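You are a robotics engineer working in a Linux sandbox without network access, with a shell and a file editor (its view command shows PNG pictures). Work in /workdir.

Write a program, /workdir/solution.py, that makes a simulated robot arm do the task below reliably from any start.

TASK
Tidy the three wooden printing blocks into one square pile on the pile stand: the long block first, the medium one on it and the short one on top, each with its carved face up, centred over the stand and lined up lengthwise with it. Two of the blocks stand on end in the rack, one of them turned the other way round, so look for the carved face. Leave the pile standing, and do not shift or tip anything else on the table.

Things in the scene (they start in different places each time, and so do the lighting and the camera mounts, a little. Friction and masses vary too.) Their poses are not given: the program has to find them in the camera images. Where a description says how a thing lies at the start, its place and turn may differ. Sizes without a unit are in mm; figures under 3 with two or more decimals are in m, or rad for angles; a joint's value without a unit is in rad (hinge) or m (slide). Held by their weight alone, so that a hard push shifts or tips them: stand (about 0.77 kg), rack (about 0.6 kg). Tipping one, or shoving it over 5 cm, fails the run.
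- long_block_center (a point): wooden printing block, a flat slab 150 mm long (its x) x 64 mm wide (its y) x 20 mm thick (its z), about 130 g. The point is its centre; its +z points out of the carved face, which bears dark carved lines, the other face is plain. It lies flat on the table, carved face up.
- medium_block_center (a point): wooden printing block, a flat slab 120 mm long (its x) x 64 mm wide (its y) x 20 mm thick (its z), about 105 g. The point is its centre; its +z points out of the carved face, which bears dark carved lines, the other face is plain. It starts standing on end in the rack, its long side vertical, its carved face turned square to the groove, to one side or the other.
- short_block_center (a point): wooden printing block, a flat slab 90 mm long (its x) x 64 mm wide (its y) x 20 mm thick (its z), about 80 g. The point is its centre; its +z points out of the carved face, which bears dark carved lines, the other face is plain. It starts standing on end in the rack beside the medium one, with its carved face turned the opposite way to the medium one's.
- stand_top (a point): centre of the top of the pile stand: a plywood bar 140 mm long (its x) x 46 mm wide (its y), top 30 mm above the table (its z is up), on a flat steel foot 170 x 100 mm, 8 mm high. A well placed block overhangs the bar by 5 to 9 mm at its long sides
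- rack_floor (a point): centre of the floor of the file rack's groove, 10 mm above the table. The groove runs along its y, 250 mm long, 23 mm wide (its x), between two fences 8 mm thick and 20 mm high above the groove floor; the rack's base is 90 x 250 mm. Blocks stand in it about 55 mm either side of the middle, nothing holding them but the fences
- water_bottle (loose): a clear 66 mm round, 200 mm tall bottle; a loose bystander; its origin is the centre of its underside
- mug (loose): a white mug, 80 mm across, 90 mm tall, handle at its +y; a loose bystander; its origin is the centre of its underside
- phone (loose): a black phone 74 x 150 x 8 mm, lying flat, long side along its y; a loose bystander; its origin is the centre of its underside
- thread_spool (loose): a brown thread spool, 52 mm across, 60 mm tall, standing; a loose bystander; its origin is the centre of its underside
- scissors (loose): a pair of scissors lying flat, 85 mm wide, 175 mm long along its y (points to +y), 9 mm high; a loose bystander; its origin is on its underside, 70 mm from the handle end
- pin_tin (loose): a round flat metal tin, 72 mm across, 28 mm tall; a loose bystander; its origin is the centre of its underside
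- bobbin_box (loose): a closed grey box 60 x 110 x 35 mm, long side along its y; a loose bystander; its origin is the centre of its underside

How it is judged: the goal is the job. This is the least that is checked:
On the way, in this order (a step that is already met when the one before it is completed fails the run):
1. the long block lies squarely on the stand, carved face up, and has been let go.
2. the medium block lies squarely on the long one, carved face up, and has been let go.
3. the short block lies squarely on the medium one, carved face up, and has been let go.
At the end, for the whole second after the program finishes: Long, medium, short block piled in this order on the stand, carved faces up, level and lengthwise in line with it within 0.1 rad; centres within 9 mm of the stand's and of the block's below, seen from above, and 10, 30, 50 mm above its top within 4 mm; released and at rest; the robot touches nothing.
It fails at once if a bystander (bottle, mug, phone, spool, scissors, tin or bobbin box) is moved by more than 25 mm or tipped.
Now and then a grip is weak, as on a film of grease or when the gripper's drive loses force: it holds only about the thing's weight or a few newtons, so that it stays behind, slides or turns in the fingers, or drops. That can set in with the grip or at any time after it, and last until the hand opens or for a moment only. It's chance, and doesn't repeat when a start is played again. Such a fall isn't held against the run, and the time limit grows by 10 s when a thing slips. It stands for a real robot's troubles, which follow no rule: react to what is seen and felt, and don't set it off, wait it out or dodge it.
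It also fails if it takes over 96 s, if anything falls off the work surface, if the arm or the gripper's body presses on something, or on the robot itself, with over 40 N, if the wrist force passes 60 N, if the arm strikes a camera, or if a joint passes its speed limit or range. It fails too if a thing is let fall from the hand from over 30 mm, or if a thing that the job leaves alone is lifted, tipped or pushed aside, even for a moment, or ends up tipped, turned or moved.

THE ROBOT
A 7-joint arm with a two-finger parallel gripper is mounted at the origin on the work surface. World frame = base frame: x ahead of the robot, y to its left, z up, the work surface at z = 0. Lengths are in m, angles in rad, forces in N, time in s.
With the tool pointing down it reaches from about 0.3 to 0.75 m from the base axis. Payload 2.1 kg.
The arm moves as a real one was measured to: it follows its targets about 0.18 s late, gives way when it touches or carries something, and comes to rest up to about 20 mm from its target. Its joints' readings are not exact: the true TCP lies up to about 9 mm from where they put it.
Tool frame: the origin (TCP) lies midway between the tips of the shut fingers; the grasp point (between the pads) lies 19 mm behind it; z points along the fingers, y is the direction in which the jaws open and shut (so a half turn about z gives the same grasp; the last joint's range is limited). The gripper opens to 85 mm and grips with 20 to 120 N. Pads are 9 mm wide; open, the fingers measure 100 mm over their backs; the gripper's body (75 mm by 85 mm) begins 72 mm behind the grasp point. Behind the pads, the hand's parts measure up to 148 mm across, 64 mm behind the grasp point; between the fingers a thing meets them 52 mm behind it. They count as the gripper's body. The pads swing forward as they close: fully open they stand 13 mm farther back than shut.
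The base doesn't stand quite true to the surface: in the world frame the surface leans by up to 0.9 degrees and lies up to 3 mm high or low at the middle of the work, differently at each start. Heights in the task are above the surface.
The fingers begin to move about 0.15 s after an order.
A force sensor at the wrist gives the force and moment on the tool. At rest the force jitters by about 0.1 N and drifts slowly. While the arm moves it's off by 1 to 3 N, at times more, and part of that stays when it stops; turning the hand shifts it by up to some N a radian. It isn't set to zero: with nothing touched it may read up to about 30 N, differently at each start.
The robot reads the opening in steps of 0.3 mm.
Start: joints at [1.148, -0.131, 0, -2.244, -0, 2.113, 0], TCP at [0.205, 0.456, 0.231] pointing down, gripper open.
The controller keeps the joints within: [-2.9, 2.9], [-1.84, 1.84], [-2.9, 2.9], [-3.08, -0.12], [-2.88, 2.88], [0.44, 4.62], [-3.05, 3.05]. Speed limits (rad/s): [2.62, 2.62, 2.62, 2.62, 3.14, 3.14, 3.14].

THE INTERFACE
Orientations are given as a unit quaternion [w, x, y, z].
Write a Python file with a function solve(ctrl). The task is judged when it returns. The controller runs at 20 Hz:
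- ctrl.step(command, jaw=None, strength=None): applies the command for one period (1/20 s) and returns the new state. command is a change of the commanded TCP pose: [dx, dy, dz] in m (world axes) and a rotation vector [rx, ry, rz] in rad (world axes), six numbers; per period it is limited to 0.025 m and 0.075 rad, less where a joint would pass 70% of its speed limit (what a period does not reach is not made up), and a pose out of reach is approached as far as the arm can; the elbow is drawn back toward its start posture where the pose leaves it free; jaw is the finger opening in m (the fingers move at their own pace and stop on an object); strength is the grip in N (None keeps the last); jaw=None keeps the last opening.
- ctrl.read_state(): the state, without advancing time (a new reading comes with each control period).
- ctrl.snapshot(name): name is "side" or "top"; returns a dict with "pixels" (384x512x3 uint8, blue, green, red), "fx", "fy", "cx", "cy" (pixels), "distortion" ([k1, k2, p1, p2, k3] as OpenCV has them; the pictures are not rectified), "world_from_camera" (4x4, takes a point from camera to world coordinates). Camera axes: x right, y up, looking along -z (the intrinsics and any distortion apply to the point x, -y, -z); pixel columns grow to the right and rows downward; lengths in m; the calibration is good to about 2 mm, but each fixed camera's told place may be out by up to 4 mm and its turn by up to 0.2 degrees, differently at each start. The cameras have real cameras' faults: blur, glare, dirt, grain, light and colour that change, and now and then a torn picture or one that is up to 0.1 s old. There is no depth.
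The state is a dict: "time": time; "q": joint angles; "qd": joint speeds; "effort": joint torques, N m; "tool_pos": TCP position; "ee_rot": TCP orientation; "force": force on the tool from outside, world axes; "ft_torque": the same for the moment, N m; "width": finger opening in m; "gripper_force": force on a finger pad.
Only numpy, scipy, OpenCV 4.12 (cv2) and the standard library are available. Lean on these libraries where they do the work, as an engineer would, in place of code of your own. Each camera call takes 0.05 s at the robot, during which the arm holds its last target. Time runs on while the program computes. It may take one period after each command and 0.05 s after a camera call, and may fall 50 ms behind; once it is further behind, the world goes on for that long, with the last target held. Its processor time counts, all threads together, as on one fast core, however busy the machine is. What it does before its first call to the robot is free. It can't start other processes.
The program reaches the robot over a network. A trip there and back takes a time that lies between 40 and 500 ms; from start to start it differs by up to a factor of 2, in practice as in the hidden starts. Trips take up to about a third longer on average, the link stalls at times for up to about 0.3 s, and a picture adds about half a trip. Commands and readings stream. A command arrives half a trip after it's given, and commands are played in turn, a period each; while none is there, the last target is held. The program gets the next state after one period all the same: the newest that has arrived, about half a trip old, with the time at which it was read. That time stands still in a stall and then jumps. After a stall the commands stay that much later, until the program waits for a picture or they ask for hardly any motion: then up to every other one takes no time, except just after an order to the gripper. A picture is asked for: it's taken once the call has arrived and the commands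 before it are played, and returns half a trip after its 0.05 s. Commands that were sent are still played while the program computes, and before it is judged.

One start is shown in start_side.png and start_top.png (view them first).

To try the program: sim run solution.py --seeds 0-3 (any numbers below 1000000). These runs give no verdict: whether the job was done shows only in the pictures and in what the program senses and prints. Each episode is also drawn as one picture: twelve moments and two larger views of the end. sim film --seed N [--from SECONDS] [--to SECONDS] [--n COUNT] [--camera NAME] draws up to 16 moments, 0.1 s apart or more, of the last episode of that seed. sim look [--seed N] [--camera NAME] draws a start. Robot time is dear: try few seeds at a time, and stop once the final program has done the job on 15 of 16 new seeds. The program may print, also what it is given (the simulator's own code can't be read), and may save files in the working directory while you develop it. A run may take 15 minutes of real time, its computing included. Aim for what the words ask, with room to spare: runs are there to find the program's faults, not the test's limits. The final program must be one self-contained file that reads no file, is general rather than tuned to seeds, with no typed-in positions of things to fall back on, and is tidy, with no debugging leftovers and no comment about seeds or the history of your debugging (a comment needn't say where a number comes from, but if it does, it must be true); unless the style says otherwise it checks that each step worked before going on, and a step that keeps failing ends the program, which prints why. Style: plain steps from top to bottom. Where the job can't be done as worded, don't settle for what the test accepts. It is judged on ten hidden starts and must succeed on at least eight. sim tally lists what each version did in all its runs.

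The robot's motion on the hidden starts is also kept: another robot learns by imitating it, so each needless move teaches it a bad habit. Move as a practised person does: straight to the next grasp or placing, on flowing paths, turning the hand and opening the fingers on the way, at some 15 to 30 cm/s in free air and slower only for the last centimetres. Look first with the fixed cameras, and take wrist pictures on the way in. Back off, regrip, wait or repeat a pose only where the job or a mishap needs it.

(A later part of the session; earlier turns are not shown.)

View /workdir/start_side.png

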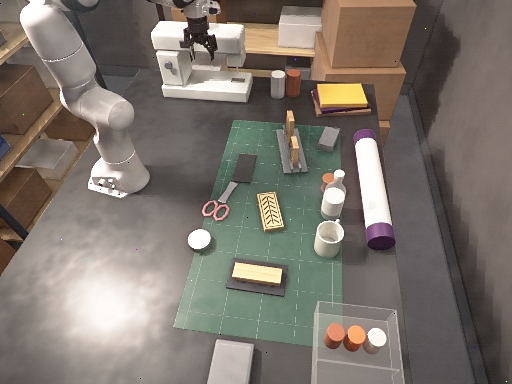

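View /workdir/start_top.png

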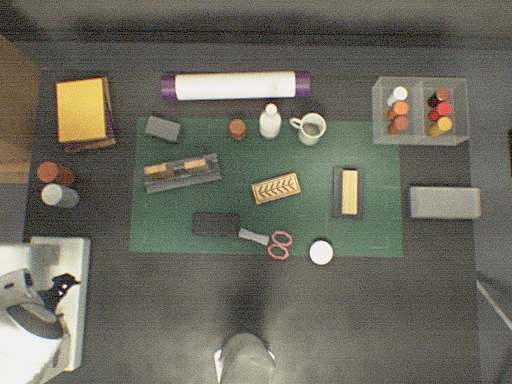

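View /workdir/pics/film_18_3.png

```bash
cd /workdir; cat > dev/lg.py <<'E'
import sys,pickle,glob,os; sys.path.insert(0,'/workdir')
import numpy as np, solution as S
from scipy.spatial.transform import Rotation as Rot
np.set_printoptions(precision=1,suppress=True,linewidth=220)
def load(k=-1):
    f=sorted(glob.glob('/workdir/data/run_*.pkl'),key=os.path.getmtime)[k] if isinstance(k,int) else '/workdir/data/run_%s.pkl'%k
    return pickle.load(open(f,'rb'))
if __name__=='__main__':
    k=sys.argv[1]; R=load(int(k) if k[0]=='-' else k); a,b,n=map(float,sys.argv[2:5])
    for i,l in enumerate(R['log']):
        s=l['st']
        if a<=s['time']<=b and i%int(n)==0:
            e=S.gap(S.Pose(s['tool_pos'],Rot.from_quat(s['ee_rot'],scalar_first=True).as_matrix()),S.Pose(*l['goal']))
            print(i,'%.2f'%s['time'],s['tool_pos']*1e3,'e',e[:3]*1e3,np.degrees(e[3:]),'lead',l['lead'][:3]*1e3,'trim',l['trim'][:3]*1e3,'F',s['force'],'w %.1f g %.0f'%(s['width']*1e3,s['gripper_force']),l['k'] or '')
E
python3 dev/lg.py -1 0 26 2
```

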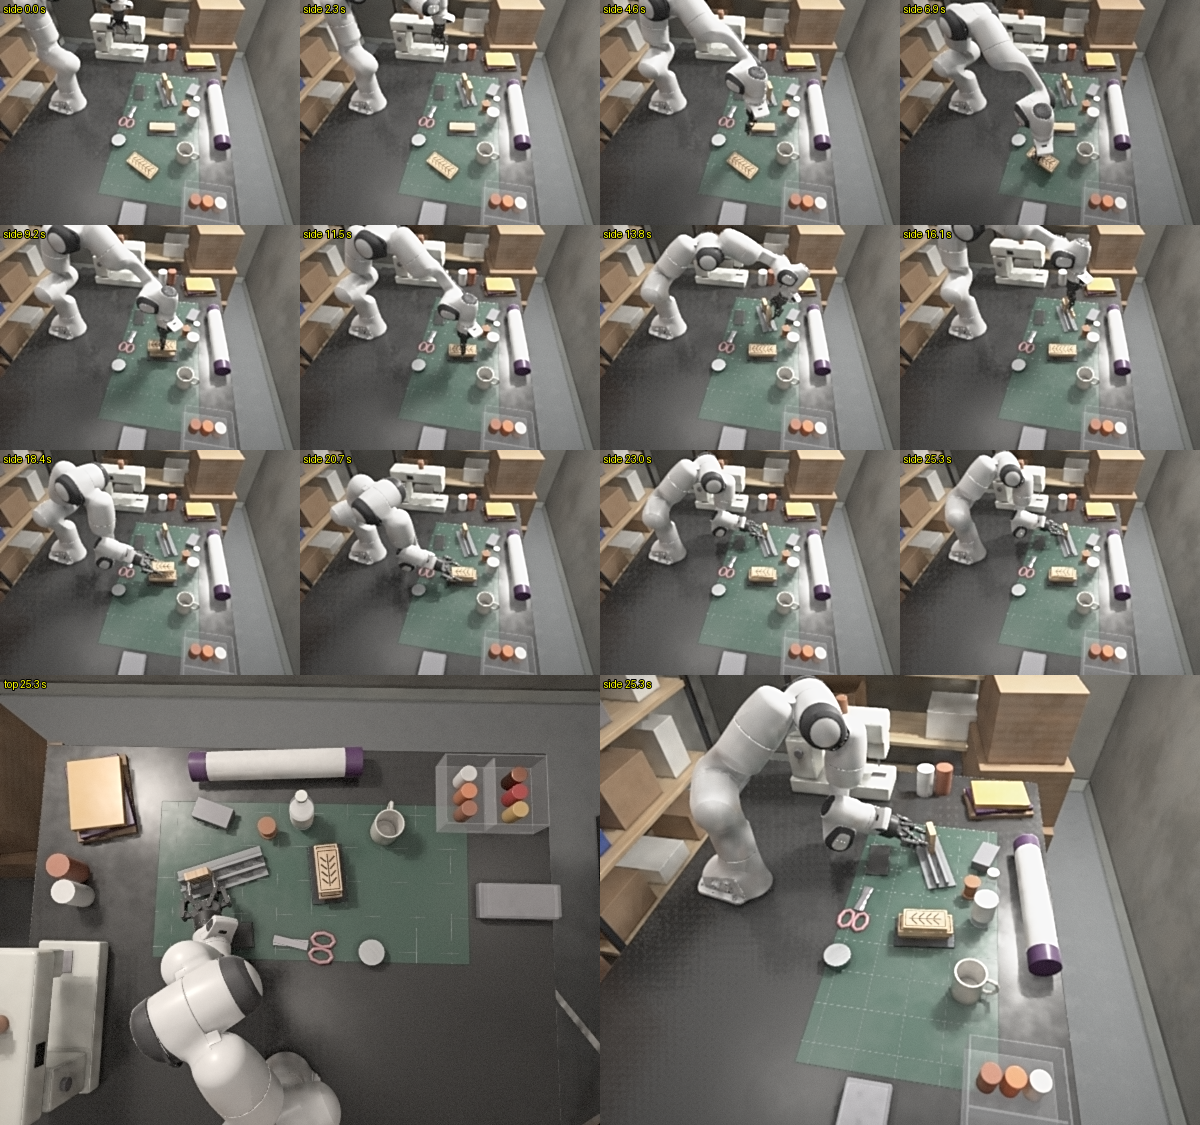

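```text
0 1.27 [204.9 455.5 228.5] e [-0.4 -0.4 -2.7] [-0.3  0.1  0. ] lead [-0.6 -2.2  5.4] trim [0. 0. 0.] F [2.6 0.1 0.5] w 85.5 g 0 {'jaw': 0.085}
2 1.37 [204.9 455.5 228.4] e [-3.5  0.5 -2. ] [-0.3  0.1  0.4] lead [ 3.7 -0.6  3.8] trim [0.  0.  0.5] F [ 2.5 -0.   0.5] w 85.5 g 0 
4 1.47 [205.  455.5 228.4] e [-13.3   3.8   0.3] [-0.3  0.1  1.4] lead [6.6 2.2 3.7] trim [0.  0.  0.9] F [2.4 0.1 0.4] w 85.2 g 0 
6 1.57 [206.5 454.8 228.5] e [-29.3   9.5   4.4] [-0.3  0.2  3.2] lead [8.4 3.8 5.5] trim [0.  0.  1.4] F [ 1.7 -0.   0.4] w 85.2 g 0 
8 1.67 [212.6 452.8 228.6] e [-45.1  16.7   9.8] [-0.1  0.1  4.9] lead [8.6 3.5 5.4] trim [0.  0.  1.6] F [0.9 0.5 0.3] w 85.2 g 0 
10 1.77 [226.2 448.2 227.8] e [-55.4  23.7  14.8] [0.1 0.  6.1] lead [8.8 3.  5.4] trim [0.  0.  1.6] F [1.6 0.2 1.1] w 85.2 g 0 
12 1.87 [246.8 440.1 224.8] e [-58.6  28.9  17.8] [ 0.2 -0.1  6.6] lead [9.  2.6 5.3] trim [0.  0.  1.5] F [ 2.2 -0.   0.1] w 85.2 g 0 
14 1.97 [271.4 428.8 219.5] e [-57.   32.4  18.4] [ 0.2 -0.1  6.7] lead [9.  2.3 5.2] trim [0.  0.  1.5] F [ 2.9 -0.3  0.3] w 85.2 g 0 
16 2.07 [297.  415.3 212.9] e [-53.6  35.1  17.6] [ 0.2 -0.1  6.7] lead [8.5 2.4 5.1] trim [0.  0.  1.4] F [ 1.7 -0.3  0.8] w 85.2 g 0 
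18 2.17 [321.6 400.3 205.9] e [-50.   37.6  16.5] [ 0.2 -0.1  6.6] lead [7.4 2.9 4.8] trim [0.  0.  1.3] F [ 2.2  0.3 -0.1] w 85.2 g 0 
20 2.26 [342.8 385.6 199.8] e [-48.7  41.6  16.3] [ 0.1 -0.1  6.8] lead [5.7 2.1 3.7] trim [0.  0.1 1.3] F [ 4.   0.2 -0.3] w 85.2 g 0 
22 2.37 [366.5 366.5 193. ] e [-43.9  42.5  15.3] [-0.  -0.1  6.4] lead [ 3.3 -0.2  1.5] trim [0.  0.1 1.2] F [3.3 0.8 0.3] w 85.2 g 0 
24 2.47 [386.9 347.4 186.9] e [-40.9  44.5  15. ] [-0.1 -0.   6.3] lead [-0.9 -3.2 -1.7] trim [0.  0.1 1.2] F [ 2.7 -0.1  0.4] w 85.2 g 0 
26 2.57 [405.7 327.3 180.8] e [-38.3  46.4  14.7] [-0.2  0.1  6.2] lead [-3.  -4.4 -3.1] trim [0.  0.1 1.2] F [ 2.1 -0.2  0.1] w 85.2 g 0 
28 2.67 [422.4 305.6 173.6] e [-36.5  47.8  13.2] [-0.3  0.2  6.2] lead [-3.3 -4.3 -3. ] trim [0.  0.1 1.1] F [ 3.8  0.5 -1.6] w 85.2 g 0 
30 2.77 [437.1 282.7 165.9] e [-35.5  48.7  10.9] [-0.4  0.4  6.2] lead [-3.5 -4.1 -3. ] trim [0.1 0.1 1.1] F [ 3.2 -0.6 -0.4] w 85.2 g 0 
32 2.86 [449.8 261.4 159.6] e [-35.2  51.9   9.6] [-0.3  0.5  6.5] lead [-3.7 -4.  -2.9] trim [0.2 0.2 1.2] F [ 3.1 -0.7 -0.1] w 85.2 g 0 
34 2.97 [464.2 235.9 153.6] e [-32.2  51.6   8.1] [-0.3  0.5  6.2] lead [-2.3 -3.2 -1.9] trim [0.3 0.2 1.2] F [ 3.2 -0.9 -0.8] w 85.2 g 0 
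36 3.07 [476.7 211.9 148.8] e [-30.   53.4   7.4] [-0.2  0.5  6.2] lead [ 2.7 -1.6  1.2] trim [0.4 0.3 1.2] F [ 2.1 -1.1  0.5] w 85.2 g 0 
38 3.16 [487.5 189.6 145.1] e [-28.3  57.3   7.3] [-0.2  0.5  6.5] lead [ 8.3 -0.4  4.4] trim [0.5 0.3 1.3] F [ 2.2  0.1 -0.6] w 85.2 g 0 
40 3.27 [499.6 162.8 141.6] e [-23.9  57.1   7. ] [-0.1  0.3  6.2] lead [ 8.3 -0.8  4.4] trim [0.6 0.3 1.3] F [ 2.7 -0.3 -0.5] w 85.2 g 0 
42 3.37 [510.9 137.8 140.1] e [-19.2  59.2   8.2] [-0.   0.1  6.2] lead [ 8.2 -1.2  4.4] trim [0.7 0.4 1.3] F [ 2.3 -0.8 -0.7] w 85.2 g 0 
44 3.47 [520.7 112.  138.4] e [-14.8  60.9   8.8] [-0.  -0.   6.2] lead [ 8.2 -1.7  4.4] trim [0.7 0.4 1.3] F [ 2.8 -0.2  0.1] w 85.2 g 0 
46 3.56 [527.7  87.6 136.3] e [-11.8  64.1   8.5] [-0.  -0.   6.5] lead [ 8.1 -2.1  4.4] trim [0.7 0.4 1.2] F [2.4 0.1 0.5] w 85.2 g 0 
48 3.67 [533.9  58.  133.4] e [-8.3 62.3  7.3] [-0.  -0.   6.2] lead [ 8.  -2.5  4.3] trim [0.7 0.4 1.1] F [ 3.1 -0.6  0.5] w 85.2 g 0 
50 3.77 [538.1  30.4 131.1] e [-5.8 62.6  6.7] [-0.   0.   6.2] lead [ 7.8 -2.9  4.3] trim [0.7 0.4 1.1] F [ 3.3 -0.2  0.9] w 85.2 g 0 
52 3.87 [541.1   2.7 129.2] e [-3.5 62.7  7.1] [-0.   0.   6.1] lead [ 7.7 -3.2  4.3] trim [0.7 0.4 1. ] F [ 2.7  0.  -0.3] w 85.2 g 0 
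54 3.97 [542.8 -25.1 127.5] e [-1.4 62.8  8.5] [0.  0.  6.1] lead [ 7.6 -3.6  4.3] trim [0.7 0.4 1. ] F [ 2.8 -0.9  0.7] w 85.2 g 0 
56 4.07 [543.5 -52.7 125.8] e [ 0.5 62.9 10.4] [0. 0. 6.] lead [ 7.4 -4.   4.2] trim [0.7 0.4 0.9] F [ 3.2 -1.2  0.3] w 85.2 g 0 
58 4.17 [543.1 -80.3 123.5] e [ 2.2 62.9 12.5] [ 0.1 -0.   6. ] lead [ 7.2 -4.3  4.2] trim [0.7 0.4 0.9] F [ 3.2 -0.4 -0.2] w 85.2 g 0 
60 4.27 [ 541.9 -107.7  120.4] e [ 3.7 62.8 14.7] [ 0.1 -0.1  5.9] lead [ 7.1 -4.6  4.1] trim [0.8 0.4 0.8] F [ 3.8 -0.7 -0.1] w 85.2 g 0 
62 4.37 [ 539.8 -134.9  116.5] e [ 4.9 62.7 16.8] [ 0.2 -0.1  5.8] lead [ 6.9 -4.9  4. ] trim [0.8 0.4 0.7] F [ 2.8 -1.4  0.5] w 85.2 g 0 
64 4.47 [ 536.9 -162.   111.7] e [ 6.  62.5 19.1] [ 0.2 -0.1  5.7] lead [ 6.9 -4.7  3.8] trim [0.8 0.4 0.7] F [ 3.2 -0.3  0.9] w 85.2 g 0 
66 4.57 [ 533.5 -188.8  105.9] e [ 7.  62.1 21.3] [ 0.2 -0.1  5.5] lead [ 7.4 -3.5  3.3] trim [0.9 0.4 0.6] F [ 2.7 -0.2  0.6] w 85.2 g 0 
68 4.67 [ 529.4 -215.3   99.3] e [ 8.3 61.6 23.5] [ 0.2 -0.1  5.4] lead [ 7.5 -3.6  3.1] trim [0.9 0.4 0.5] F [ 3.  -0.7  0.6] w 85.2 g 0 
70 4.77 [ 524.8 -241.4   91.7] e [10.  60.9 25.7] [ 0.2 -0.1  5.3] lead [ 7.3 -3.9  2.9] trim [1.  0.4 0.4] F [ 1.9 -0.5 -0.3] w 85.2 g 0 
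72 4.87 [ 519.6 -267.2   83.2] e [11.7 58.5 28.8] [ 0.1 -0.1  5.1] lead [ 7.2 -4.2  2.8] trim [1.  0.4 0.3] F [ 2.6  0.3 -0.3] w 85.2 g 0 
74 4.97 [ 513.6 -292.6   73.6] e [11.4 50.  33.8] [ 0.1 -0.1  4.3] lead [ 7.1 -4.4  2.5] trim [1.1 0.4 0.3] F [ 2.3 -0.8 -0.1] w 85.2 g 0 
76 5.07 [ 506.8 -316.6   62.6] e [ 7.3 33.3 39. ] [ 0.  -0.   2.8] lead [ 7.1 -4.5  2.3] trim [1.2 0.4 0.2] F [ 3.7 -2.   0.7] w 85.2 g 0 
78 5.17 [ 500.3 -336.7   49.5] e [ 1.2 14.4 39.5] [0.  0.  1.2] lead [ 7.1 -4.5  2.1] trim [1.3 0.4 0.1] F [ 2.6 -2.1  0.3] w 85.2 g 0 
80 5.27 [ 495.7 -349.3   33.9] e [-3.4  1.7 32.8] [-0.   0.1  0.2] lead [ 7.1 -4.5  2. ] trim [1.4 0.4 0.1] F [ 2.6 -2.3 -0.3] w 85.2 g 0 
82 5.37 [ 494.2 -353.7   17.6] e [-5.  -2.6 22. ] [-0.1  0.2 -0.2] lead [ 6.8 -4.8  2.1] trim [1.6 0.5 0. ] F [ 2.8 -1.5  0.2] w 85.2 g 0 
84 5.47 [ 495.1 -352.6    3.8] e [-4.  -1.5 12.4] [-0.1  0.4 -0.1] lead [ 6.4 -5.1  2.3] trim [2.  0.7 0. ] F [ 2.2 -0.7 -0.8] w 85.2 g 0 
86 5.57 [ 497.1 -350.2   -5.3] e [-2.   0.9  7.2] [-0.1  0.5  0.3] lead [ 6.5 -5.1  2.2] trim [2.3 0.7 0. ] F [ 3.  -0.7 -0.2] w 85.2 g 0 
88 5.67 [ 499.4 -348.1  -10.2] e [0.3 3.  6.3] [-0.   0.5  0.6] lead [ 6.5 -5.1  2.2] trim [2.4 0.6 0. ] F [ 2.5 -0.6  0.2] w 85.2 g 0 
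90 5.77 [ 500.9 -347.4  -12.1] e [1.8 3.7 8.4] [0.  0.4 0.7] lead [ 6.5 -5.1  2.1] trim [2.4 0.1 0. ] F [-1.6  1.7  5.4] w 85.2 g 2 
92 5.86 [ 501.2 -347.8  -12.4] e [ 0.5  0.1 -1.5] [0.2 0.2 0.6] lead [ 0.4 -0.2  9.1] trim [ 2.3 -0.2  0. ] F [-1.7  1.7  9. ] w 85.2 g 4 {'jaw': 0.0, 'strength': 70.0}
94 5.96 [ 501.3 -347.7  -12.3] e [ 1.3  1.5 -5.3] [0.4 0.1 0.6] lead [-4.3  3.3 10.2] trim [ 2.3 -0.2  0. ] F [ 1.7 -0.6  1.1] w 85.2 g 1 {'jaw': 0.0, 'strength': 70.0}
96 6.07 [ 503.9 -348.    -7.5] e [ 4.5  2.6 -4.4] [ 0.3 -0.3  0.3] lead [-8.1  5.4  9.2] trim [ 2.2 -0.2  0. ] F [ 2.9 -1.2  0.7] w 72.8 g 0 {'jaw': 0.0, 'strength': 70.0}
98 6.17 [ 504.5 -348.5   -3.6] e [ 5.4  2.5 -1.6] [ 0.2 -0.3  0.2] lead [-7.8  5.2  9.1] trim [ 1.4 -0.3 -0.2] F [ 2.9 -1.  -0.1] w 60.9 g 77 {'jaw': 0.0, 'strength': 70.0}
100 6.27 [ 502.3 -348.6   -2.3] e [ 3.1  2.5 -1. ] [ 0.3 -0.2 -0. ] lead [-4.5  2.9 15.1] trim [ 0.7 -0.5 -0.3] F [ 2.7 -0.4 -0.9] w 60.9 g 77 
102 6.37 [ 499.5 -348.9   -2.7] e [ 0.4  2.2 -5.4] [ 0.4 -0.  -0.1] lead [-5.1  3.5 15.5] trim [ 0.4 -0.7 -0.4] F [ 2.2 -0.4 -1.9] w 60.9 g 77 
104 6.47 [ 499.  -350.1   -1.2] e [  0.   -0.2 -12.1] [ 0.4 -0.1 -0.3] lead [-5.1  3.8 15.5] trim [ 0.4 -0.9 -0.4] F [ 2.7 -0.8 -1.6] w 60.9 g 77 
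106 6.57 [ 499.6 -351.2    2.3] e [  1.3  -6.  -20.1] [ 0.2 -0.2 -0.8] lead [-3.8  6.2 15.3] trim [ 0.4 -1.  -0.4] F [ 2.5 -0.6 -1.5] w 60.9 g 77 
108 6.67 [ 500.1 -351.     8.3] e [  3.4 -14.9 -29. ] [ 0.1 -0.2 -1.6] lead [-3.5  7.  15.1] trim [ 0.4 -1.  -0.4] F [ 2.6 -0.9 -1.9] w 60.9 g 77 
110 6.77 [ 501.2 -347.6   17.5] e [  6.9 -24.6 -38.5] [-0.  -0.2 -2.6] lead [-3.9  7.  14.9] trim [ 0.3 -1.  -0.4] F [ 3.1 -0.6 -1.7] w 60.9 g 77 
112 6.87 [ 502.3 -340.    30.3] e [ 10.8 -33.3 -46.3] [ 0.  -0.2 -3.5] lead [-4.3  7.  14.7] trim [ 0.1 -1.  -0.4] F [ 3.1 -1.4 -2.5] w 60.9 g 77 
114 6.97 [ 502.1 -329.1   47.1] e [ 12.9 -42.2 -48.5] [ 0.1 -0.2 -4.6] lead [-4.7  6.9 14.4] trim [-0.2 -1.  -0.4] F [ 3.1 -0.5 -2.1] w 60.9 g 77 
116 7.07 [ 500.7 -314.8   67.4] e [ 12.3 -51.3 -41.4] [ 0.2 -0.1 -5.9] lead [-5.2  6.7 14.2] trim [-0.4 -1.  -0.4] F [ 3.1 -1.8 -1.1] w 60.9 g 77 
118 7.17 [ 499.  -296.2   88.9] e [  8.7 -58.9 -25.9] [ 0.2 -0.2 -7.4] lead [-5.5  5.6 13.9] trim [-0.6 -1.  -0.4] F [ 2.3 -1.9 -1.6] w 60.9 g 77 
120 7.27 [ 497.7 -273.1  107.6] e [  1.1 -62.2  -8.4] [ 0.3 -0.3 -8.7] lead [-3.   3.6 12.5] trim [-0.8 -1.  -0.4] F [ 2.5 -1.4 -0.9] w 60.9 g 77 
122 7.32 [ 497.5 -260.2  114.7] e [-10.6 -73.9  -0.5] [  0.3  -0.4 -11.3] lead [ 2.4  1.1 11.5] trim [-1.  -1.  -0.5] F [ 2.  -1.5  0.2] w 60.9 g 77 
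124 7.47 [ 499.7 -217.5  124.4] e [-23.8 -53.3  13.5] [ 0.1 -0.5 -9.8] lead [11.3 -1.8 10.2] trim [-1.1 -1.  -0.6] F [2.8 0.6 0. ] w 60.9 g 77 
126 7.57 [ 503.2 -193.5  124. ] e [-36.7 -49.1  22.8] [  0.2  -0.4 -10.4] lead [11.4 -1.3 10.1] trim [-1.2 -1.  -0.8] F [ 2.1  0.3 -1.2] w 60.9 g 77 
128 7.67 [ 510.3 -176.5  122.1] e [-44.9 -49.8  34.9] [ -0.   -0.4 -10.1] lead [11.6 -0.8  9.9] trim [-1.2 -1.  -0.9] F [ 1.4 -1.4 -0.6] w 60.9 g 77 
130 7.77 [ 522.1 -159.2  118.6] e [-44.9 -46.1  44.4] [-0.2 -0.6 -8.9] lead [11.7 -0.5  9.7] trim [-1.1 -1.1 -1.1] F [ 2.  -1.5 -0.5] w 60.9 g 77 
132 7.87 [ 536.9 -140.4  111.2] e [-35.6 -33.8  43.6] [-0.2 -0.8 -6.6] lead [11.7 -0.3  9.6] trim [-1.1 -1.2 -1.3] F [ 2.2 -1.4  0.3] w 60.9 g 77 
134 7.97 [ 551.9 -121.8   98.8] e [-21.6 -16.4  32.4] [-0.3 -0.8 -3.9] lead [11.6 -0.8  9.6] trim [-1.1 -1.4 -1.5] F [ 2.6  0.  -0.4] w 60.9 g 77 
136 8.07 [ 563.9 -106.8   83.9] e [-9.6 -1.3 17.5] [-0.2 -0.7 -1.8] lead [11.2 -2.1  9.6] trim [-1.1 -1.7 -1.8] F [ 3.8  0.6 -1.5] w 60.9 g 77 
138 8.17 [571.  -98.6  71.2] e [-2.5  6.9  4.8] [-0.1 -0.4 -0.6] lead [10.7 -4.   9.7] trim [-1.  -2.4 -2.3] F [ 3.3  0.3 -2.3] w 60.9 g 77 
140 8.27 [574.  -97.6  64.4] e [ 0.5  7.9 -2. ] [-0.  -0.1 -0.2] lead [10.  -4.3 10. ] trim [-0.9 -3.8 -2.6] F [ 2.9 -0.2 -1.8] w 60.9 g 77 
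142 8.37 [575.5 -99.8  63.3] e [ 2.   5.7 -3. ] [-0.1 -0.1 -0.1] lead [ 8.7 -4.  11.4] trim [-1.  -5.3 -2.2] F [ 2.7 -0.5 -1.5] w 60.9 g 77 
144 8.47 [ 576.8 -102.9   64.7] e [ 3.3  2.6 -1.7] [-0.2 -0.3 -0.1] lead [ 5.9 -3.5 13.9] trim [-1.4 -6.2 -1.7] F [ 2.7 -0.5 -1.1] w 60.9 g 77 
146 8.57 [ 577.7 -105.8   65.8] e [ 4.2 -0.3 -0.6] [-0.2 -0.5 -0. ] lead [ 0.3 -2.4 15.6] trim [-2.  -6.5 -1.6] F [ 3.  -0.3 -1.5] w 60.9 g 77 
148 8.67 [ 578.3 -107.9   66.4] e [ 4.8 -2.4  0. ] [-0.3 -0.6 -0. ] lead [-6.1 -1.1 15.8] trim [-2.9 -6.4 -1.5] F [ 2.7 -0.4 -1. ] w 60.9 g 77 
150 8.76 [ 577.8 -109.    66.5] e [ 4.3 -3.5  0.1] [-0.3 -0.5 -0. ] lead [-7.4 -0.7 15.3] trim [-3.8 -5.9 -1.5] F [ 2.7 -0.2 -1.5] w 60.9 g 77 
152 8.87 [ 576.1 -109.2   67.1] e [ 2.6 -3.7  0.7] [-0.3 -0.2 -0. ] lead [-7.4 -0.5 15.3] trim [-4.5 -5.3 -1.5] F [ 2.7 -0.6 -1.7] w 60.9 g 77 
154 8.97 [ 573.7 -108.8   67.8] e [ 0.2 -3.4  1.4] [-0.2 -0.  -0. ] lead [-6.8 -0.4 15. ] trim [-4.8 -4.6 -1.6] F [ 3.3 -0.6 -1.6] w 60.9 g 77 
156 9.07 [ 571.3 -108.4   68.2] e [-2.1 -2.9  1.8] [-0.2  0.1 -0. ] lead [-6.2 -0.2 14.3] trim [-4.8 -4.  -1.8] F [ 2.9 -0.1 -1.4] w 60.9 g 77 
158 9.49 [ 567.8 -107.7   67.8] e [-5.6 -2.3  1.6] [-0.2  0.3 -0. ] lead [ 0.9 -1.6 12.1] trim [-4.1 -3.6 -2. ] F [ 2.6 -0.6 -1.4] w 60.9 g 77 
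160 9.58 [ 567.8 -107.7   67.8] e [-5.6 -2.6  4.9] [-0.2  0.3 -0. ] lead [11.2 -3.3  9.5] trim [-2.9 -3.2 -2.2] F [ 2.8 -0.6 -1.3] w 60.9 g 77 
162 9.69 [ 567.9 -107.7   67.8] e [-5.5 -3.3 13.5] [-0.2  0.3 -0. ] lead [11.4 -2.6  9.3] trim [-1.8 -2.9 -2.4] F [ 2.5 -0.6 -1.2] w 60.9 g 77 
164 9.79 [ 569.5 -108.    67.1] e [-3.8 -4.1 23. ] [-0.2  0.1 -0. ] lead [11.6 -1.9  9.1] trim [-0.8 -2.5 -2.6] F [ 2.5 -0.4 -0.6] w 60.9 g 77 
166 9.89 [ 571.7 -107.6   62.9] e [-1.6 -4.  25.5] [-0.2 -0.1  0. ] lead [11.6 -1.8  9. ] trim [-0.3 -2.1 -2.6] F [ 3.  -0.9 -0.3] w 60.9 g 77 
168 9.99 [ 573.  -106.5   54.2] e [-0.2 -2.8 20.6] [-0.2 -0.2  0.2] lead [11.6 -2.1  8.9] trim [-0.2 -1.9 -2.6] F [ 2.7 -0.5 -1.7] w 60.9 g 77 
170 10.09 [ 573.5 -105.3   44. ] e [ 0.2 -1.6 13.4] [-0.2 -0.1  0.3] lead [11.6 -2.4  8.8] trim [-0.2 -1.7 -2.6] F [ 2.9 -0.2 -1.7] w 60.9 g 77 
172 10.18 [ 573.6 -104.8   36.3] e [ 0.3 -1.1  8.8] [-0.1  0.   0.3] lead [11.5 -2.8  8.8] trim [-0.2 -1.6 -2.6] F [ 2.7 -0.4 -2. ] w 60.9 g 77 
174 10.29 [ 574.  -104.8   30.7] e [ 0.7 -1.1  6.1] [-0.1  0.1  0.3] lead [11.5 -3.   8.7] trim [-0.2 -1.5 -2.6] F [ 2.8 -1.  -1.3] w 60.9 g 77 
176 10.39 [ 574.4 -104.8   28. ] e [ 1.2 -1.1  6.5] [-0.1  0.1  0.3] lead [11.5 -3.1  8.7] trim [-0.2 -1.4 -2.6] F [ 2.2 -0.2 -0.5] w 60.9 g 77 
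178 10.49 [ 575.3 -105.    27.9] e [ 2.  -1.3  9.4] [-0.1 -0.   0.3] lead [10.5 -2.9  8.3] trim [-0.4 -1.3 -2.6] F [ 1.9 -0.5  0.1] w 60.9 g 77 
180 10.59 [ 575.5 -105.    27.8] e [ 0.1 -0.  -0. ] [-0.1 -0.1  0.3] lead [ 2.4 -1.1  3.9] trim [-0.7 -1.2 -2.6] F [0.9 0.1 3.2] w 60.9 g 77 {'jaw': 0.085}
182 10.69 [ 575.5 -105.    27.8] e [ 0.1 -0.  -0.1] [-0.1 -0.1  0.3] lead [ 2.4 -1.3  3.9] trim [-0.7 -1.2 -2.6] F [0.8 0.1 4.4] w 60.9 g 77 
184 11.06 [ 574.8 -105.7   26.6] e [-0.6 -0.7 -1.2] [-0.1  0.1  0.2] lead [ 2.4 -1.5  3.9] trim [-0.7 -1.2 -2.6] F [ 2.5 -0.4  0.3] w 85.2 g 0 
186 11.08 [ 574.8 -105.7   26.6] e [-0.6 -0.7 -2.1] [-0.1  0.1  0.2] lead [ 0.2 -1.2  8.3] trim [-0.7 -1.2 -2.5] F [ 2.8 -0.4  0.1] w 85.2 g 0 
188 11.26 [ 574.8 -105.7   26.6] e [-0.6 -0.7 -6.8] [-0.1  0.1  0.2] lead [-2.  -0.8 11.5] trim [-0.6 -1.2 -2.4] F [ 2.7 -0.4  0.2] w 85.2 g 0 
190 11.36 [ 574.8 -105.8   26.7] e [ -0.6  -1.  -16.4] [-0.1  0.   0.2] lead [-1.5 -0.7 11.7] trim [-0.6 -1.1 -2.3] F [ 2.6 -0.4  0. ] w 85.2 g 0 
192 11.46 [ 574.1 -105.8   27.7] e [ -0.4  -2.9 -28.1] [-0.1 -0.1  0.2] lead [ 3.4  0.6 13.3] trim [-0.6 -1.1 -2.2] F [ 2.3 -0.5 -0.7] w 85.2 g 0 
194 11.56 [ 573.7 -105.8   32.3] e [  1.5  -8.1 -38.9] [-0.2 -0.7  0. ] lead [ 3.3  2.2 13.6] trim [-0.5 -1.  -2.2] F [ 2.2 -0.4 -0.8] w 85.2 g 0 
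196 11.66 [ 575.  -104.7   42.2] e [  6.9 -16.2 -48.2] [-0.2 -1.8 -0.1] lead [ 2.9  2.1 13.9] trim [-0.3 -1.  -2.2] F [ 2.8 -1.5 -0.7] w 85.2 g 0 
198 11.76 [ 576.1 -100.9   56.8] e [ 13.6 -24.4 -55.7] [-0.3 -3.  -0.2] lead [ 2.4  2.  14.3] trim [-0.4 -1.  -2.2] F [ 3.  -1.2 -0.7] w 85.2 g 0 
200 11.86 [574.5 -93.6  74.7] e [ 18.5 -32.5 -59.4] [-0.2 -4.2 -0.6] lead [ 1.9  1.9 14.7] trim [-0.4 -1.1 -2.2] F [ 3.1 -0.7 -1.4] w 85.2 g 0 
202 11.96 [570.2 -83.1  95.7] e [ 21.3 -42.1 -54.7] [ 0.1 -5.3 -1.2] lead [ 1.5  1.8 15. ] trim [-0.5 -1.2 -2.2] F [ 3.  -0.4 -1.3] w 85.2 g 0 
204 12.06 [563.8 -69.4 119.1] e [ 21.7 -52.6 -39.7] [ 0.5 -6.4 -2.1] lead [ 2.1  1.7 10.9] trim [-0.6 -1.2 -2.2] F [ 2.8 -1.2 -0.5] w 85.2 g 0 
206 12.16 [555.9 -51.5 141.8] e [ 17.6 -61.5 -19.2] [ 1.2 -7.4 -3.1] lead [2.6 1.7 7. ] trim [-0.7 -1.3 -2.2] F [ 3.  -1.5  1. ] w 85.2 g 0 
208 12.26 [547.  -29.4 158.9] e [  7.5 -66.7  -2.4] [ 2.  -8.1 -3.8] lead [2.5 1.7 7.1] trim [-0.8 -1.3 -2.2] F [ 2.  -0.9  2.9] w 85.2 g 0 
210 12.36 [538.3  -3.9 166.9] e [ -6.9 -67.9   4.8] [ 2.6 -8.2 -4.1] lead [2.3 1.7 7.2] trim [-0.8 -1.3 -2.3] F [ 2.6 -1.   0.5] w 85.2 g 0 
< truncated lines 107-112 >
... [ 0.9 -1.8 -3. ] F [3.7 0.9 1.4] w 85.2 g 0 
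224 13.06 [568.8 144.  140. ] e [-7.3  4.1 48.9] [ 0.2 -0.8  0.1] lead [-4.3 -0.4 -2.3] trim [ 1.2 -2.1 -3. ] F [3.6 0.5 1.7] w 85.2 g 0 
226 13.16 [568.3 144.8 114.4] e [-7.8  4.9 32.5] [0.  0.1 0.2] lead [-4.7  0.5 -2.2] trim [ 1.5 -2.3 -3. ] F [ 2.7  0.3 -0.8] w 85.2 g 0 
228 13.26 [568.  142.4  90.9] e [-8.1  2.5 15.7] [-0.1  0.8 -0.1] lead [-5.   1.4 -2.1] trim [ 1.9 -2.5 -3. ] F [ 1.8 -1.2 -2. ] w 85.2 g 0 
230 13.36 [568.2 139.8  74.4] e [-7.9 -0.1  3.3] [-0.3  1.1 -0.3] lead [-4.7  1.5 -1.9] trim [ 2.4 -2.6 -3. ] F [ 3.  -0.8 -0.6] w 85.2 g 0 
232 13.46 [568.7 138.4  65.4] e [-7.4 -1.5 -4.4] [-0.3  1.2 -0.4] lead [-1.5  2.1 -0.6] trim [ 3.3 -2.6 -2.5] F [ 3.  -0.5 -0.7] w 85.2 g 0 
234 13.55 [569.5 138.   61.9] e [-6.6 -1.9 -7.8] [-0.3  1.1 -0.5] lead [3.9 3.3 3.5] trim [ 4.3 -2.4 -1.4] F [ 2.5 -0.4 -1. ] w 85.2 g 0 
236 13.66 [571.  137.9  61.2] e [-5.1 -2.  -8.4] [-0.2  0.8 -0.5] lead [6.7 3.9 8.3] trim [ 5.3 -2.1  0.1] F [ 2.8 -0.2 -0.2] w 85.2 g 0 
238 13.76 [574.  138.1  62.8] e [-2.1 -1.8 -6.8] [-0.2  0.4 -0.6] lead [ 5.   3.4 12.9] trim [ 6.2 -1.9  1.7] F [ 1.7 -0.9 -0.3] w 85.2 g 0 
240 13.86 [579.5 139.   66.8] e [ 3.4 -0.9 -2.9] [-0.  -0.3 -0.6] lead [ 2.8  2.8 14.9] trim [ 6.3 -1.6  2.9] F [ 2.4 -1.  -0.4] w 85.2 g 0 
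242 13.96 [584.6 140.2  70.9] e [8.4 0.3 1.2] [ 0.2 -0.9 -0.6] lead [-5.   1.1 11. ] trim [ 5.4 -1.6  3.1] F [ 2.6 -0.5  0.3] w 85.2 g 0 
244 14.06 [586.4 140.9  74.4] e [10.3  1.   4.8] [ 0.2 -1.2 -0.5] lead [-8.4  0.3  9.3] trim [ 3.5 -1.6  2.8] F [ 2.2 -0.2  0.5] w 85.2 g 0 
246 14.16 [585.1 141.1  76. ] e [8.9 1.2 6.4] [ 0.1 -1.  -0.4] lead [-6.7  0.8  8.2] trim [ 1.4 -1.7  1.7] F [ 2.6 -0.1  0.5] w 85.2 g 0 
248 14.26 [582.2 141.2  74.7] e [6.1 1.4 5. ] [ 0.1 -0.6 -0.2] lead [-4.5  1.4  6.7] trim [-0.2 -1.8  0.5] F [ 2.6 -0.4 -0.4] w 85.2 g 0 
250 14.36 [578.8 141.2  72.2] e [2.6 1.3 2.6] [-0.  -0.2 -0.1] lead [-4.5  1.3  6.7] trim [-1.3 -2.  -0.3] F [ 2.8 -0.5 -0.2] w 85.2 g 0 
252 14.46 [575.9 140.9  70.1] e [-0.2  1.   0.5] [-0.1  0.2 -0.1] lead [-4.5  1.3  6.7] trim [-1.5 -2.1 -0.7] F [ 2.7 -0.  -0.2] w 85.2 g 0 {'jaw': 0.0, 'strength': 70.0}
254 14.55 [574.1 140.6  68.8] e [-2.   0.7 -0.8] [-0.1  0.4 -0. ] lead [-4.5  1.3  6.7] trim [-1.5 -2.2 -0.7] F [ 2.4 -0.3 -0.3] w 85.2 g 0 
256 14.66 [573.1 140.2  68. ] e [-3.1  0.3 -1.6] [-0.2  0.5 -0. ] lead [-3.7  1.5  7. ] trim [-1.1 -2.2 -0.5] F [ 2.4 -0.4 -0.5] w 84.5 g 0 
258 14.76 [572.8 139.9  68. ] e [-3.3  0.  -1.7] [-0.1  0.6 -0. ] lead [-3.8  1.5  7. ] trim [-1.1 -2.2 -0.5] F [ 2.3 -0.2 -0.5] w 70.5 g 0 
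260 14.86 [573.7 140.   69.9] e [-2.4  0.2  0.1] [-0.1  0.4 -0. ] lead [-2.1  1.9 12.9] trim [-1.1 -2.2 -0.5] F [ 2.7 -0.8 -0.3] w 62.2 g 76 
262 14.96 [573.9 140.   70.8] e [-2.3  0.1 -1. ] [-0.1  0.3 -0. ] lead [ 1.   2.5 17.6] trim [-0.7 -2.2 -0.6] F [ 2.5 -0.2 -1. ] w 62.2 g 76 
264 15.06 [573.8 139.9  70.7] e [-2.3 -0.  -7.2] [-0.1  0.3 -0. ] lead [ 3.9  3.1 21.2] trim [-0.3 -2.2 -0.7] F [ 2.2 -0.7 -1.5] w 62.2 g 76 
266 15.16 [574.5 139.7  72.5] e [ -1.5  -0.1 -14.7] [-0.1  0.2 -0. ] lead [ 3.7  3.1 21.3] trim [ 0.  -2.2 -0.7] F [ 1.8 -0.6 -1.4] w 62.2 g 76 
268 15.26 [575.6 139.5  77.3] e [  0.    0.9 -20.4] [-0.2  0.6  0. ] lead [-2.8  0.8 16.3] trim [ 0.2 -2.2 -0.7] F [ 1.2 -0.5 -2.1] w 62.2 g 76 
270 15.36 [576.6 139.3  85.3] e [  2.9   4.7 -24.4] [-0.6  2.1  0.3] lead [-2.4 -1.9 12.1] trim [ 0.2 -2.2 -0.7] F [ 2.3 -0.5 -1.4] w 62.2 g 76 
272 15.46 [578.1 139.2  94.2] e [  7.8  11.7 -29. ] [-1.2  4.6  0.8] lead [-2.8 -2.4 12. ] trim [ 0.2 -2.2 -0.7] F [ 3.2  0.  -1.3] w 62.2 g 76 
274 15.56 [579.6 137.3 103.4] e [ 13.6  18.7 -34.5] [-1.9  7.4  1.2] lead [-3.2 -2.5 11.8] trim [-0.1 -2.2 -0.7] F [ 3.4 -0.1 -1.4] w 62.2 g 76 
276 15.66 [582.5 132.8 113. ] e [ 21.5  24.3 -39.7] [-2.5  9.5  1.6] lead [-3.5 -2.6 11.5] trim [-0.4 -2.2 -0.7] F [ 4.4  0.3 -1.3] w 62.2 g 76 
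278 15.76 [584.7 126.1 125.4] e [ 28.9  28.9 -41.2] [-2.9 11.   1.9] lead [-3.8 -2.7 11.2] trim [-0.9 -2.2 -0.7] F [ 3.7 -0.1 -2. ] w 62.2 g 76 
280 15.86 [584.7 117.  141.3] e [ 33.9  32.5 -36.5] [-3.  12.1  2.3] lead [-4.1 -2.7 10.9] trim [-1.5 -2.2 -0.7] F [ 3.  -0.2 -1.7] w 62.2 g 76 
282 15.96 [582.  105.7 159.1] e [ 35.9  35.3 -26.6] [-3.1 13.1  2.6] lead [-4.3 -2.8 10.7] trim [-2.2 -2.2 -0.7] F [ 3.9 -0.5 -0.6] w 62.2 g 76 
284 16.06 [577.1  92.6 175.8] e [ 35.3  37.5 -13.9] [-3.  14.   2.8] lead [-4.4 -2.9 10.4] trim [-2.8 -2.2 -0.8] F [ 2.  -0.4 -1.1] w 62.2 g 76 
286 16.16 [570.8  78.1 188.7] e [32.  38.7 -2.3] [-2.7 14.6  3. ] lead [-4.5 -3.  10.2] trim [-3.5 -2.2 -1. ] F [ 3.2  0.  -0.1] w 62.2 g 76 
288 16.26 [563.9  62.3 196.3] e [25.7 38.2  5.2] [-2.2 14.9  3.1] lead [-4.7 -3.5 10.2] trim [-4.1 -2.2 -1.2] F [ 3.2 -0.2  1.3] w 62.2 g 76 
290 16.36 [557.1  45.8 198.7] e [16.7 36.1  7.6] [-1.5 14.8  3. ] lead [-4.9 -4.1 10.2] trim [-4.6 -2.1 -1.5] F [ 2.4 -1.4  0.2] w 62.2 g 76 
292 16.46 [551.   29.4 197.6] e [ 6.2 33.4  6.5] [-0.7 14.4  2.9] lead [-4.5 -3.1  8.2] trim [-5.  -2.  -1.7] F [ 2.1 -1.3 -0.2] w 62.2 g 76 
294 16.56 [546.5  14.4 195. ] e [-4.2 31.2  4.6] [ 0.1 13.6  2.9] lead [-3.1 -1.8  3.4] trim [-5.4 -2.  -1.8] F [ 2.6 -1.2 -0.3] w 62.2 g 76 
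296 16.66 [544.4   0.7 192.4] e [-12.1  29.5   4.8] [ 0.4 12.6  2.7] lead [-3.4 -0.6  3.7] trim [-5.5 -1.9 -1.9] F [ 1.8 -0.9  0.1] w 62.2 g 76 
298 16.76 [544.6 -11.8 189.4] e [-16.7  28.1   7.7] [ 0.1 11.4  2. ] lead [-3.4  3.3  3.9] trim [-5.6 -1.8 -1.9] F [ 2.8 -0.8 -0.8] w 62.2 g 76 
300 16.86 [545.6 -22.9 187.8] e [-19.2  27.4  14.7] [-1.  10.3  0.8] lead [1.1 1.4 6.4] trim [-5.5 -1.8 -1.9] F [ 2.2  0.2 -0.7] w 62.2 g 76 
302 16.96 [547.8 -32.6 186.3] e [-19.7  27.8  24.2] [-2.6  9.3 -0.7] lead [ 9.9 -3.2 10. ] trim [-5.2 -1.7 -1.8] F [2.5 0.4 0.4] w 62.2 g 76 
304 17.06 [551.7 -41.4 183.8] e [-17.9  29.1  34.9] [-3.6  8.5 -2.1] lead [ 9.8 -2.6  9.7] trim [-4.7 -1.6 -1.8] F [2.  1.  0.3] w 62.2 g 76 
306 17.16 [557.2 -51.3 180.5] e [-14.   29.5  47.1] [-3.7  7.9 -2.9] lead [ 9.9 -1.3  9.3] trim [-4.3 -1.6 -2. ] F [ 2.9  0.6 -1. ] w 62.2 g 76 
308 17.26 [561.2 -62.8 173.7] e [-11.   28.2  57.6] [-3.2  7.4 -2.9] lead [ 9.5 -1.7  8.8] trim [-4.  -1.6 -2.3] F [ 2.7 -1.  -1. ] w 62.2 g 76 
310 17.35 [563.8 -74.1 163.3] e [-8.8 25.1 62. ] [-2.5  6.9 -2. ] lead [10.3 -3.8  8.4] trim [-3.8 -1.5 -2.7] F [ 2.8 -0.9  0.3] w 62.2 g 76 
312 17.46 [565.7 -88.1 145.5] e [-6.9 15.  51.6] [-1.5  5.  -1.1] lead [10.6 -4.6  8.3] trim [-3.6 -1.2 -3.1] F [ 2.2 -1.4 -0.5] w 62.2 g 76 
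314 17.56 [566.9 -98.8 124.5] e [-5.8  5.  31.9] [-0.9  3.1 -0.7] lead [10.8 -4.7  7.8] trim [-3.5 -0.9 -3.4] F [ 1.9 -1.5 -0.1] w 62.2 g 76 
316 17.66 [ 566.7 -104.3  102.4] e [-6.  -0.6  9.8] [-0.5  2.  -0.3] lead [12.1 -5.3  7. ] trim [-3.2 -0.5 -3.6] F [ 2.7 -2.1 -1.7] w 62.2 g 76 
318 17.76 [ 566.7 -105.8   85.8] e [-6.  -2.  -6.8] [-0.2  1.6 -0.1] lead [12.  -5.3  5.4] trim [-2.6 -0.1 -3.6] F [ 2.8 -1.1 -1.9] w 62.2 g 76 
320 17.86 [ 568.7 -104.8   79.3] e [ -3.9  -1.  -13.3] [-0.   1.5  0.1] lead [11.  -4.9  9.4] trim [-1.6  0.1 -1.9] F [ 1.9 -0.2 -1.8] w 62.2 g 76 
322 17.96 [ 572.7 -103.    81.9] e [  0.    0.7 -10.7] [0.1 0.9 0.3] lead [ 3.3 -2.9 12. ] trim [-1.   0.2  0.8] F [ 2.3 -0.6 -0.1] w 62.2 g 76 
324 18.06 [ 575.7 -101.8   85.1] e [ 3.   2.  -7.5] [0.2 0.2 0.4] lead [-2.4 -1.4  9.6] trim [-1.2  0.1  2.9] F [ 2.5 -0.6 -1.1] w 62.2 g 76 
326 18.16 [ 577.5 -101.5   89.7] e [ 4.8  2.3 -2.9] [ 0.4 -0.4  0.3] lead [-2.7 -0.8  9.7] trim [-1.8 -0.3  4.1] F [ 3.3 -1.3 -0.3] w 62.2 g 76 
328 18.25 [ 576.6 -101.5   92.7] e [3.9 2.3 0.1] [ 0.6 -0.5  0.2] lead [-2.8 -0.4  9.7] trim [-2.7 -0.6  4.4] F [ 2.9 -0.5 -0.5] w 62.2 g 76 
330 18.36 [ 574.3 -101.6   95.1] e [1.6 2.2 2.6] [ 0.6 -0.3  0.1] lead [-2.9 -0.3  9.7] trim [-3.3 -1.   4.3] F [ 2.8 -0.2 -0.3] w 62.2 g 76 
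332 18.75 [ 569.5 -102.4   97.8] e [-3.2  1.4  5.2] [ 0.4 -0.   0. ] lead [-1.9 -1.2  8.9] trim [-3.4 -1.3  3.8] F [ 2.5 -0.4 -0.7] w 62.2 g 76 
334 18.85 [ 569.4 -102.1   97.7] e [-3.4  1.7  6.4] [ 0.4 -0.   0. ] lead [ 8.  -4.4  6.2] trim [-2.9 -1.5  2.8] F [ 2.5 -0.4 -0.5] w 62.2 g 76 
336 18.95 [ 569.8 -101.9   97.4] e [-3.6  1.6 12.3] [0.3 0.  0. ] lead [10.5 -4.9  8. ] trim [-2.3 -1.8  1.8] F [ 2.7 -0.4 -0.5] w 62.2 g 76 
338 19.05 [ 571.2 -102.2   97.5] e [-3.1  1.1 23.1] [-0.  -0.1  0.1] lead [10.5 -4.8  8. ] trim [-1.8 -2.   0.9] F [ 2.4 -0.2  0.2] w 62.2 g 76 
340 19.15 [ 573.3 -102.8   95.5] e [-1.4  0.3 30.3] [-0.3 -0.3  0.1] lead [10.5 -4.8  7.8] trim [-1.7 -2.2  0. ] F [ 2.7 -0.4  0.2] w 62.2 g 76 
342 19.25 [ 574.6 -103.7   87.5] e [-0.2 -0.6 27.6] [-0.5 -0.1  0.2] lead [10.5 -4.8  7.7] trim [-1.8 -2.3 -0.2] F [ 2.6 -1.   0.9] w 62.2 g 76 
344 19.35 [ 575.1 -104.    75.7] e [ 0.3 -0.9 19.2] [-0.5  0.2  0.2] lead [10.5 -4.8  7.7] trim [-1.9 -2.3 -0.2] F [ 2.2 -1.1 -0.3] w 62.2 g 76 
346 19.45 [ 575.2 -103.6   65.5] e [ 0.5 -0.5 11.9] [-0.5  0.4  0.3] lead [10.5 -4.9  7.6] trim [-1.9 -2.3 -0.2] F [ 2.3 -0.4 -0.8] w 62.2 g 76 
348 19.55 [ 575.2 -103.2   58.3] e [ 0.5 -0.1  7.8] [-0.3  0.4  0.4] lead [10.5 -4.9  7.6] trim [-1.9 -2.3 -0.2] F [ 3.3 -0.4 -0.8] w 62.2 g 76 
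350 19.65 [ 575.6 -103.4   54.3] e [ 0.8 -0.3  6.8] [-0.2  0.3  0.3] lead [10.5 -4.9  7.5] trim [-1.9 -2.3 -0.2] F [ 2.7 -0.8  0.5] w 62.2 g 76 
352 19.75 [ 576.1 -103.7   52.1] e [ 1.3 -0.6  7.6] [-0.2  0.1  0.3] lead [10.5 -4.9  7.5] trim [-2.  -2.3 -0.2] F [ 2.6 -0.5 -0.1] w 62.2 g 76 
354 19.85 [ 576.7 -103.8   51. ] e [ 1.9 -0.7  9.3] [-0.2 -0.1  0.3] lead [10.5 -4.9  7.5] trim [-2.1 -2.3 -0.2] F [ 1.8 -0.5  2.1] w 62.2 g 77 
356 19.95 [ 577.2 -103.8   51.3] e [0.5 0.  0.2] [-0.3 -0.5  0.4] lead [ 4.2 -2.8  2.3] trim [-2.3 -2.2 -0.2] F [ 1.1 -0.   3.4] w 62.2 g 77 
358 20.04 [ 577.5 -103.9   51.7] e [ 0.8 -0.1  0.7] [-0.2 -0.7  0.3] lead [ 3.6 -2.6  1.8] trim [-2.3 -2.2 -0.2] F [ 1.6 -0.1  0.5] w 62.2 g 76 
360 20.41 [ 578.9 -104.5   50.9] e [ 2.2 -0.8 -0.3] [ 0.1 -0.3  0.1] lead [ 1.8 -2.1  2.7] trim [-2.3 -2.2 -0.2] F [ 2.1 -0.4  0.5] w 85.2 g 0 {'jaw': 0.085}
362 20.51 [ 579.  -104.4   50.7] e [ 2.4 -0.6 -2.9] [ 0.1 -0.3  0.1] lead [-4.8  1.1  4.6] trim [-2.6 -2.2 -0.2] F [ 2.  -0.5  0.7] w 85.2 g 0 
364 20.61 [ 579.  -103.7   50.8] e [  2.3   0.1 -10.1] [ 0.2 -0.2  0.1] lead [-4.9  1.7  4.9] trim [-3.  -2.2 -0.2] F [ 3.1 -0.5  0.8] w 85.2 g 0 
366 20.71 [ 577.1 -102.5   51.5] e [  0.   -0.2 -20.5] [ 0.5 -0.1 -0. ] lead [-4.8  2.4  4.9] trim [-3.3 -2.2 -0.2] F [ 2.1 -0.9 -0. ] w 85.2 g 0 
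368 20.81 [ 575.5 -102.    54.9] e [ -3.   -5.8 -29. ] [ 1.  -0.  -0.3] lead [-3.6  2.9  4.4] trim [-3.3 -2.4 -0.2] F [ 2.3 -0.6 -0.3] w 85.2 g 0 
370 20.90 [ 575.3 -101.2   61.9] e [ -6.  -18.5 -34.5] [ 1.2 -0.1 -0.5] lead [-3.7  2.5  4.1] trim [-3.2 -2.6 -0.2] F [ 2.3 -0.7  0.3] w 85.2 g 0 
372 21.01 [577.3 -98.8  73.7] e [ -7.4 -35.9 -35.6] [ 1.  -0.3 -1.1] lead [-4.6  2.2  3.8] trim [-3.2 -2.8 -0.2] F [ 2.3 -1.1 -0.4] w 85.2 g 0 
374 21.11 [580.9 -90.5  86.8] e [ -6.8 -51.8 -33.4] [ 0.8 -0.4 -1.8] lead [-5.1  2.   3.8] trim [-3.2 -2.9 -0.1] F [ 2.  -1.3  0.3] w 85.2 g 0 
376 21.21 [585.1 -74.3 100.4] e [ -4.3 -62.3 -26.7] [ 0.4 -0.5 -2.2] lead [-5.5  1.7  3.7] trim [-3.2 -3.  -0.1] F [ 3.1 -1.6  0.3] w 85.2 g 0 
378 21.31 [588.9 -50.6 113.3] e [ -0.7 -66.3 -17. ] [ 0.1 -0.4 -2.4] lead [-5.8  1.4  3.7] trim [-3.3 -3.  -0.1] F [ 2.6 -1.  -0.3] w 85.2 g 0 
380 21.40 [590.9 -24.4 122.9] e [  2.4 -68.   -8.2] [-0.2 -0.4 -2.6] lead [-6.4  1.1  4.7] trim [-3.4 -3.  -0. ] F [2.2 0.3 2.2] w 85.2 g 0 
382 21.51 [590.5   8.3 129.8] e [  4.1 -63.2  -1.4] [-0.2 -0.1 -2.5] lead [-7.7  0.6  6.6] trim [-3.4 -3.  -0. ] F [2.7 0.5 2.1] w 85.2 g 0 
384 21.61 [587.5  38.  131.1] e [  4.3 -61.3  -0. ] [-0.2  0.4 -2.3] lead [-7.2  0.3  3.3] trim [-3.4 -3.  -0. ] F [ 2.4 -0.2  0.9] w 85.2 g 0 
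386 21.71 [583.3  66.  131.8] e [  4.  -61.1   0.5] [ 0.   0.5 -2.3] lead [2.4 1.7 2.1] trim [-3.4 -3.  -0. ] F [ 2.9 -0.1  1.6] w 85.2 g 0 
388 21.81 [578.5  92.3 131.6] e [  4.  -62.3  -0.2] [-0.1  0.6 -2.3] lead [7.8 3.2 3.5] trim [-3.3 -3.  -0. ] F [ 3.5 -1.   1.1] w 85.2 g 0 
390 21.91 [574.3 119.  131.1] e [  5.1 -63.1  -2. ] [-0.3  0.8 -2.4] lead [8.3 4.  1.7] trim [-3.1 -3.  -0. ] F [ 2.2 -0.2  0.1] w 85.2 g 0 
392 22.01 [571.8 146.7 131.5] e [  8.2 -62.6  -3.5] [-0.3  0.8 -2.5] lead [8.7 4.8 0.1] trim [-3. -3. -0.] F [2.5 0.  0.1] w 85.2 g 0 
394 22.11 [568.6 174.6 131.9] e [ 10.5 -59.5  -0.6] [-0.3  0.9 -2.7] lead [7.9 4.9 1.3] trim [-2.9 -3.  -0. ] F [ 3.2 -1.6 -0.2] w 85.2 g 0 
396 22.21 [564.1 202.5 133.4] e [  9.8 -47.6  13.5] [-0.3  0.8 -2.3] lead [6.9 4.1 3.4] trim [-2.9 -3.  -0. ] F [ 2.8 -0.5  0.2] w 85.2 g 0 
398 22.30 [558.1 228.  133.8] e [  5.3 -27.5  33.5] [-0.2  0.7 -1.3] lead [7.2 3.9 3.1] trim [-2.9 -3.   0. ] F [1.5 0.3 1.6] w 85.2 g 0 
400 22.41 [551.  252.2 130.4] e [-1.7 -3.8 47.8] [-0.1  0.4  0.2] lead [6.9 5.6 2.9] trim [-2.9 -3.  -0.1] F [1.7 1.2 2.3] w 85.2 g 0 
402 22.51 [546.9 262.3 118.2] e [-5.7  6.3 48. ] [-0.4  0.2  0.9] lead [6.9 5.6 2.7] trim [-2.7 -3.3 -0.3] F [1.5 1.1 2.1] w 85.2 g 0 
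404 22.61 [546.2 262.   99.1] e [-6.5  6.  37.5] [-0.5  0.4  0.7] lead [6.9 5.6 2.6] trim [-2.4 -3.7 -0.4] F [ 2.9 -0.3  1.3] w 85.2 g 0 
406 22.71 [547.2 258.   79.3] e [-5.5  1.9 23.9] [-0.6  0.6  0.3] lead [6.8 5.6 2.6] trim [-2.1 -4.  -0.4] F [ 2.9 -0.8  0.6] w 85.2 g 0 
408 22.81 [548.5 253.9  63.3] e [-4.2 -2.2 11.2] [-0.7  0.7 -0. ] lead [6.8 5.6 2.5] trim [-1.7 -4.  -0.4] F [ 2.3 -0.7 -0.1] w 85.2 g 0 
410 22.91 [549.7 252.   52.8] e [-3.  -4.   1.6] [-0.7  0.7 -0.2] lead [6.8 5.6 2.5] trim [-1.3 -3.7 -0.4] F [ 2.5 -0.4  0.2] w 85.2 g 0 
412 23.01 [550.8 252.2  47.4] e [-1.9 -3.8 -3.8] [-0.7  0.6 -0.3] lead [6.8 5.6 2.5] trim [-0.9 -3.2 -0.3] F [ 3.  -0.9 -0.1] w 85.2 g 0 
414 23.11 [551.8 253.5  45.9] e [-0.8 -2.5 -5.2] [-0.6  0.4 -0.3] lead [6.7 5.5 4.7] trim [-0.7 -2.6  0.5] F [ 2.3 -0.4  0.1] w 85.2 g 0 
416 23.21 [552.9 255.1  46.4] e [ 0.2 -0.9 -4.8] [-0.5  0.2 -0.3] lead [3.2 3.9 8.6] trim [-0.7 -2.3  1.5] F [ 2.8 -0.3  0.8] w 85.2 g 0 
418 23.30 [553.4 256.2  46.7] e [ 0.7  0.2 -4.4] [-0.4  0.  -0.2] lead [-2.8  1.3  7.1] trim [-0.7 -2.2  2.4] F [ 3.3 -0.3  0.2] w 85.2 g 0 
420 23.41 [553.6 256.8  47.6] e [ 0.9  0.8 -3.5] [-0.3 -0.2 -0.2] lead [-5.3  0.3  5.6] trim [-0.7 -2.2  3.2] F [ 2.6 -0.7  0.1] w 85.2 g 0 
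422 23.51 [553.5 256.8  49.2] e [ 0.8  0.8 -1.9] [-0.3 -0.3 -0.1] lead [-4.9  0.5  4.7] trim [-0.8 -2.3  3.7] F [ 2.6 -0.3  0.2] w 85.2 g 0 
424 23.61 [552.1 256.   50.6] e [-0.5 -0.  -0.5] [-0.3 -0.3 -0.1] lead [-4.7  0.6  4.4] trim [-0.8 -2.3  3.9] F [ 2.8 -0.5  0.4] w 85.2 g 0 
426 23.71 [551.2 255.3  51.8] e [-1.5 -0.7  0.6] [-0.3 -0.3 -0.1] lead [-4.7  0.6  4.4] trim [-0.8 -2.3  3.9] F [ 2.5 -0.4  0.6] w 85.2 g 0 
428 23.81 [550.8 255.1  52.4] e [-1.8 -0.9  1.2] [-0.3 -0.2 -0. ] lead [-4.6  0.6  4.4] trim [-0.7 -2.3  3.9] F [ 2.5 -0.2  0.5] w 72.8 g 0 
430 23.91 [550.9 255.3  53.5] e [-1.7 -0.7  2.3] [-0.2 -0.3  0. ] lead [-4.8  0.6  4.4] trim [-0.7 -2.3  3.9] F [ 2.8 -0.1  0. ] w 59.9 g 77
```

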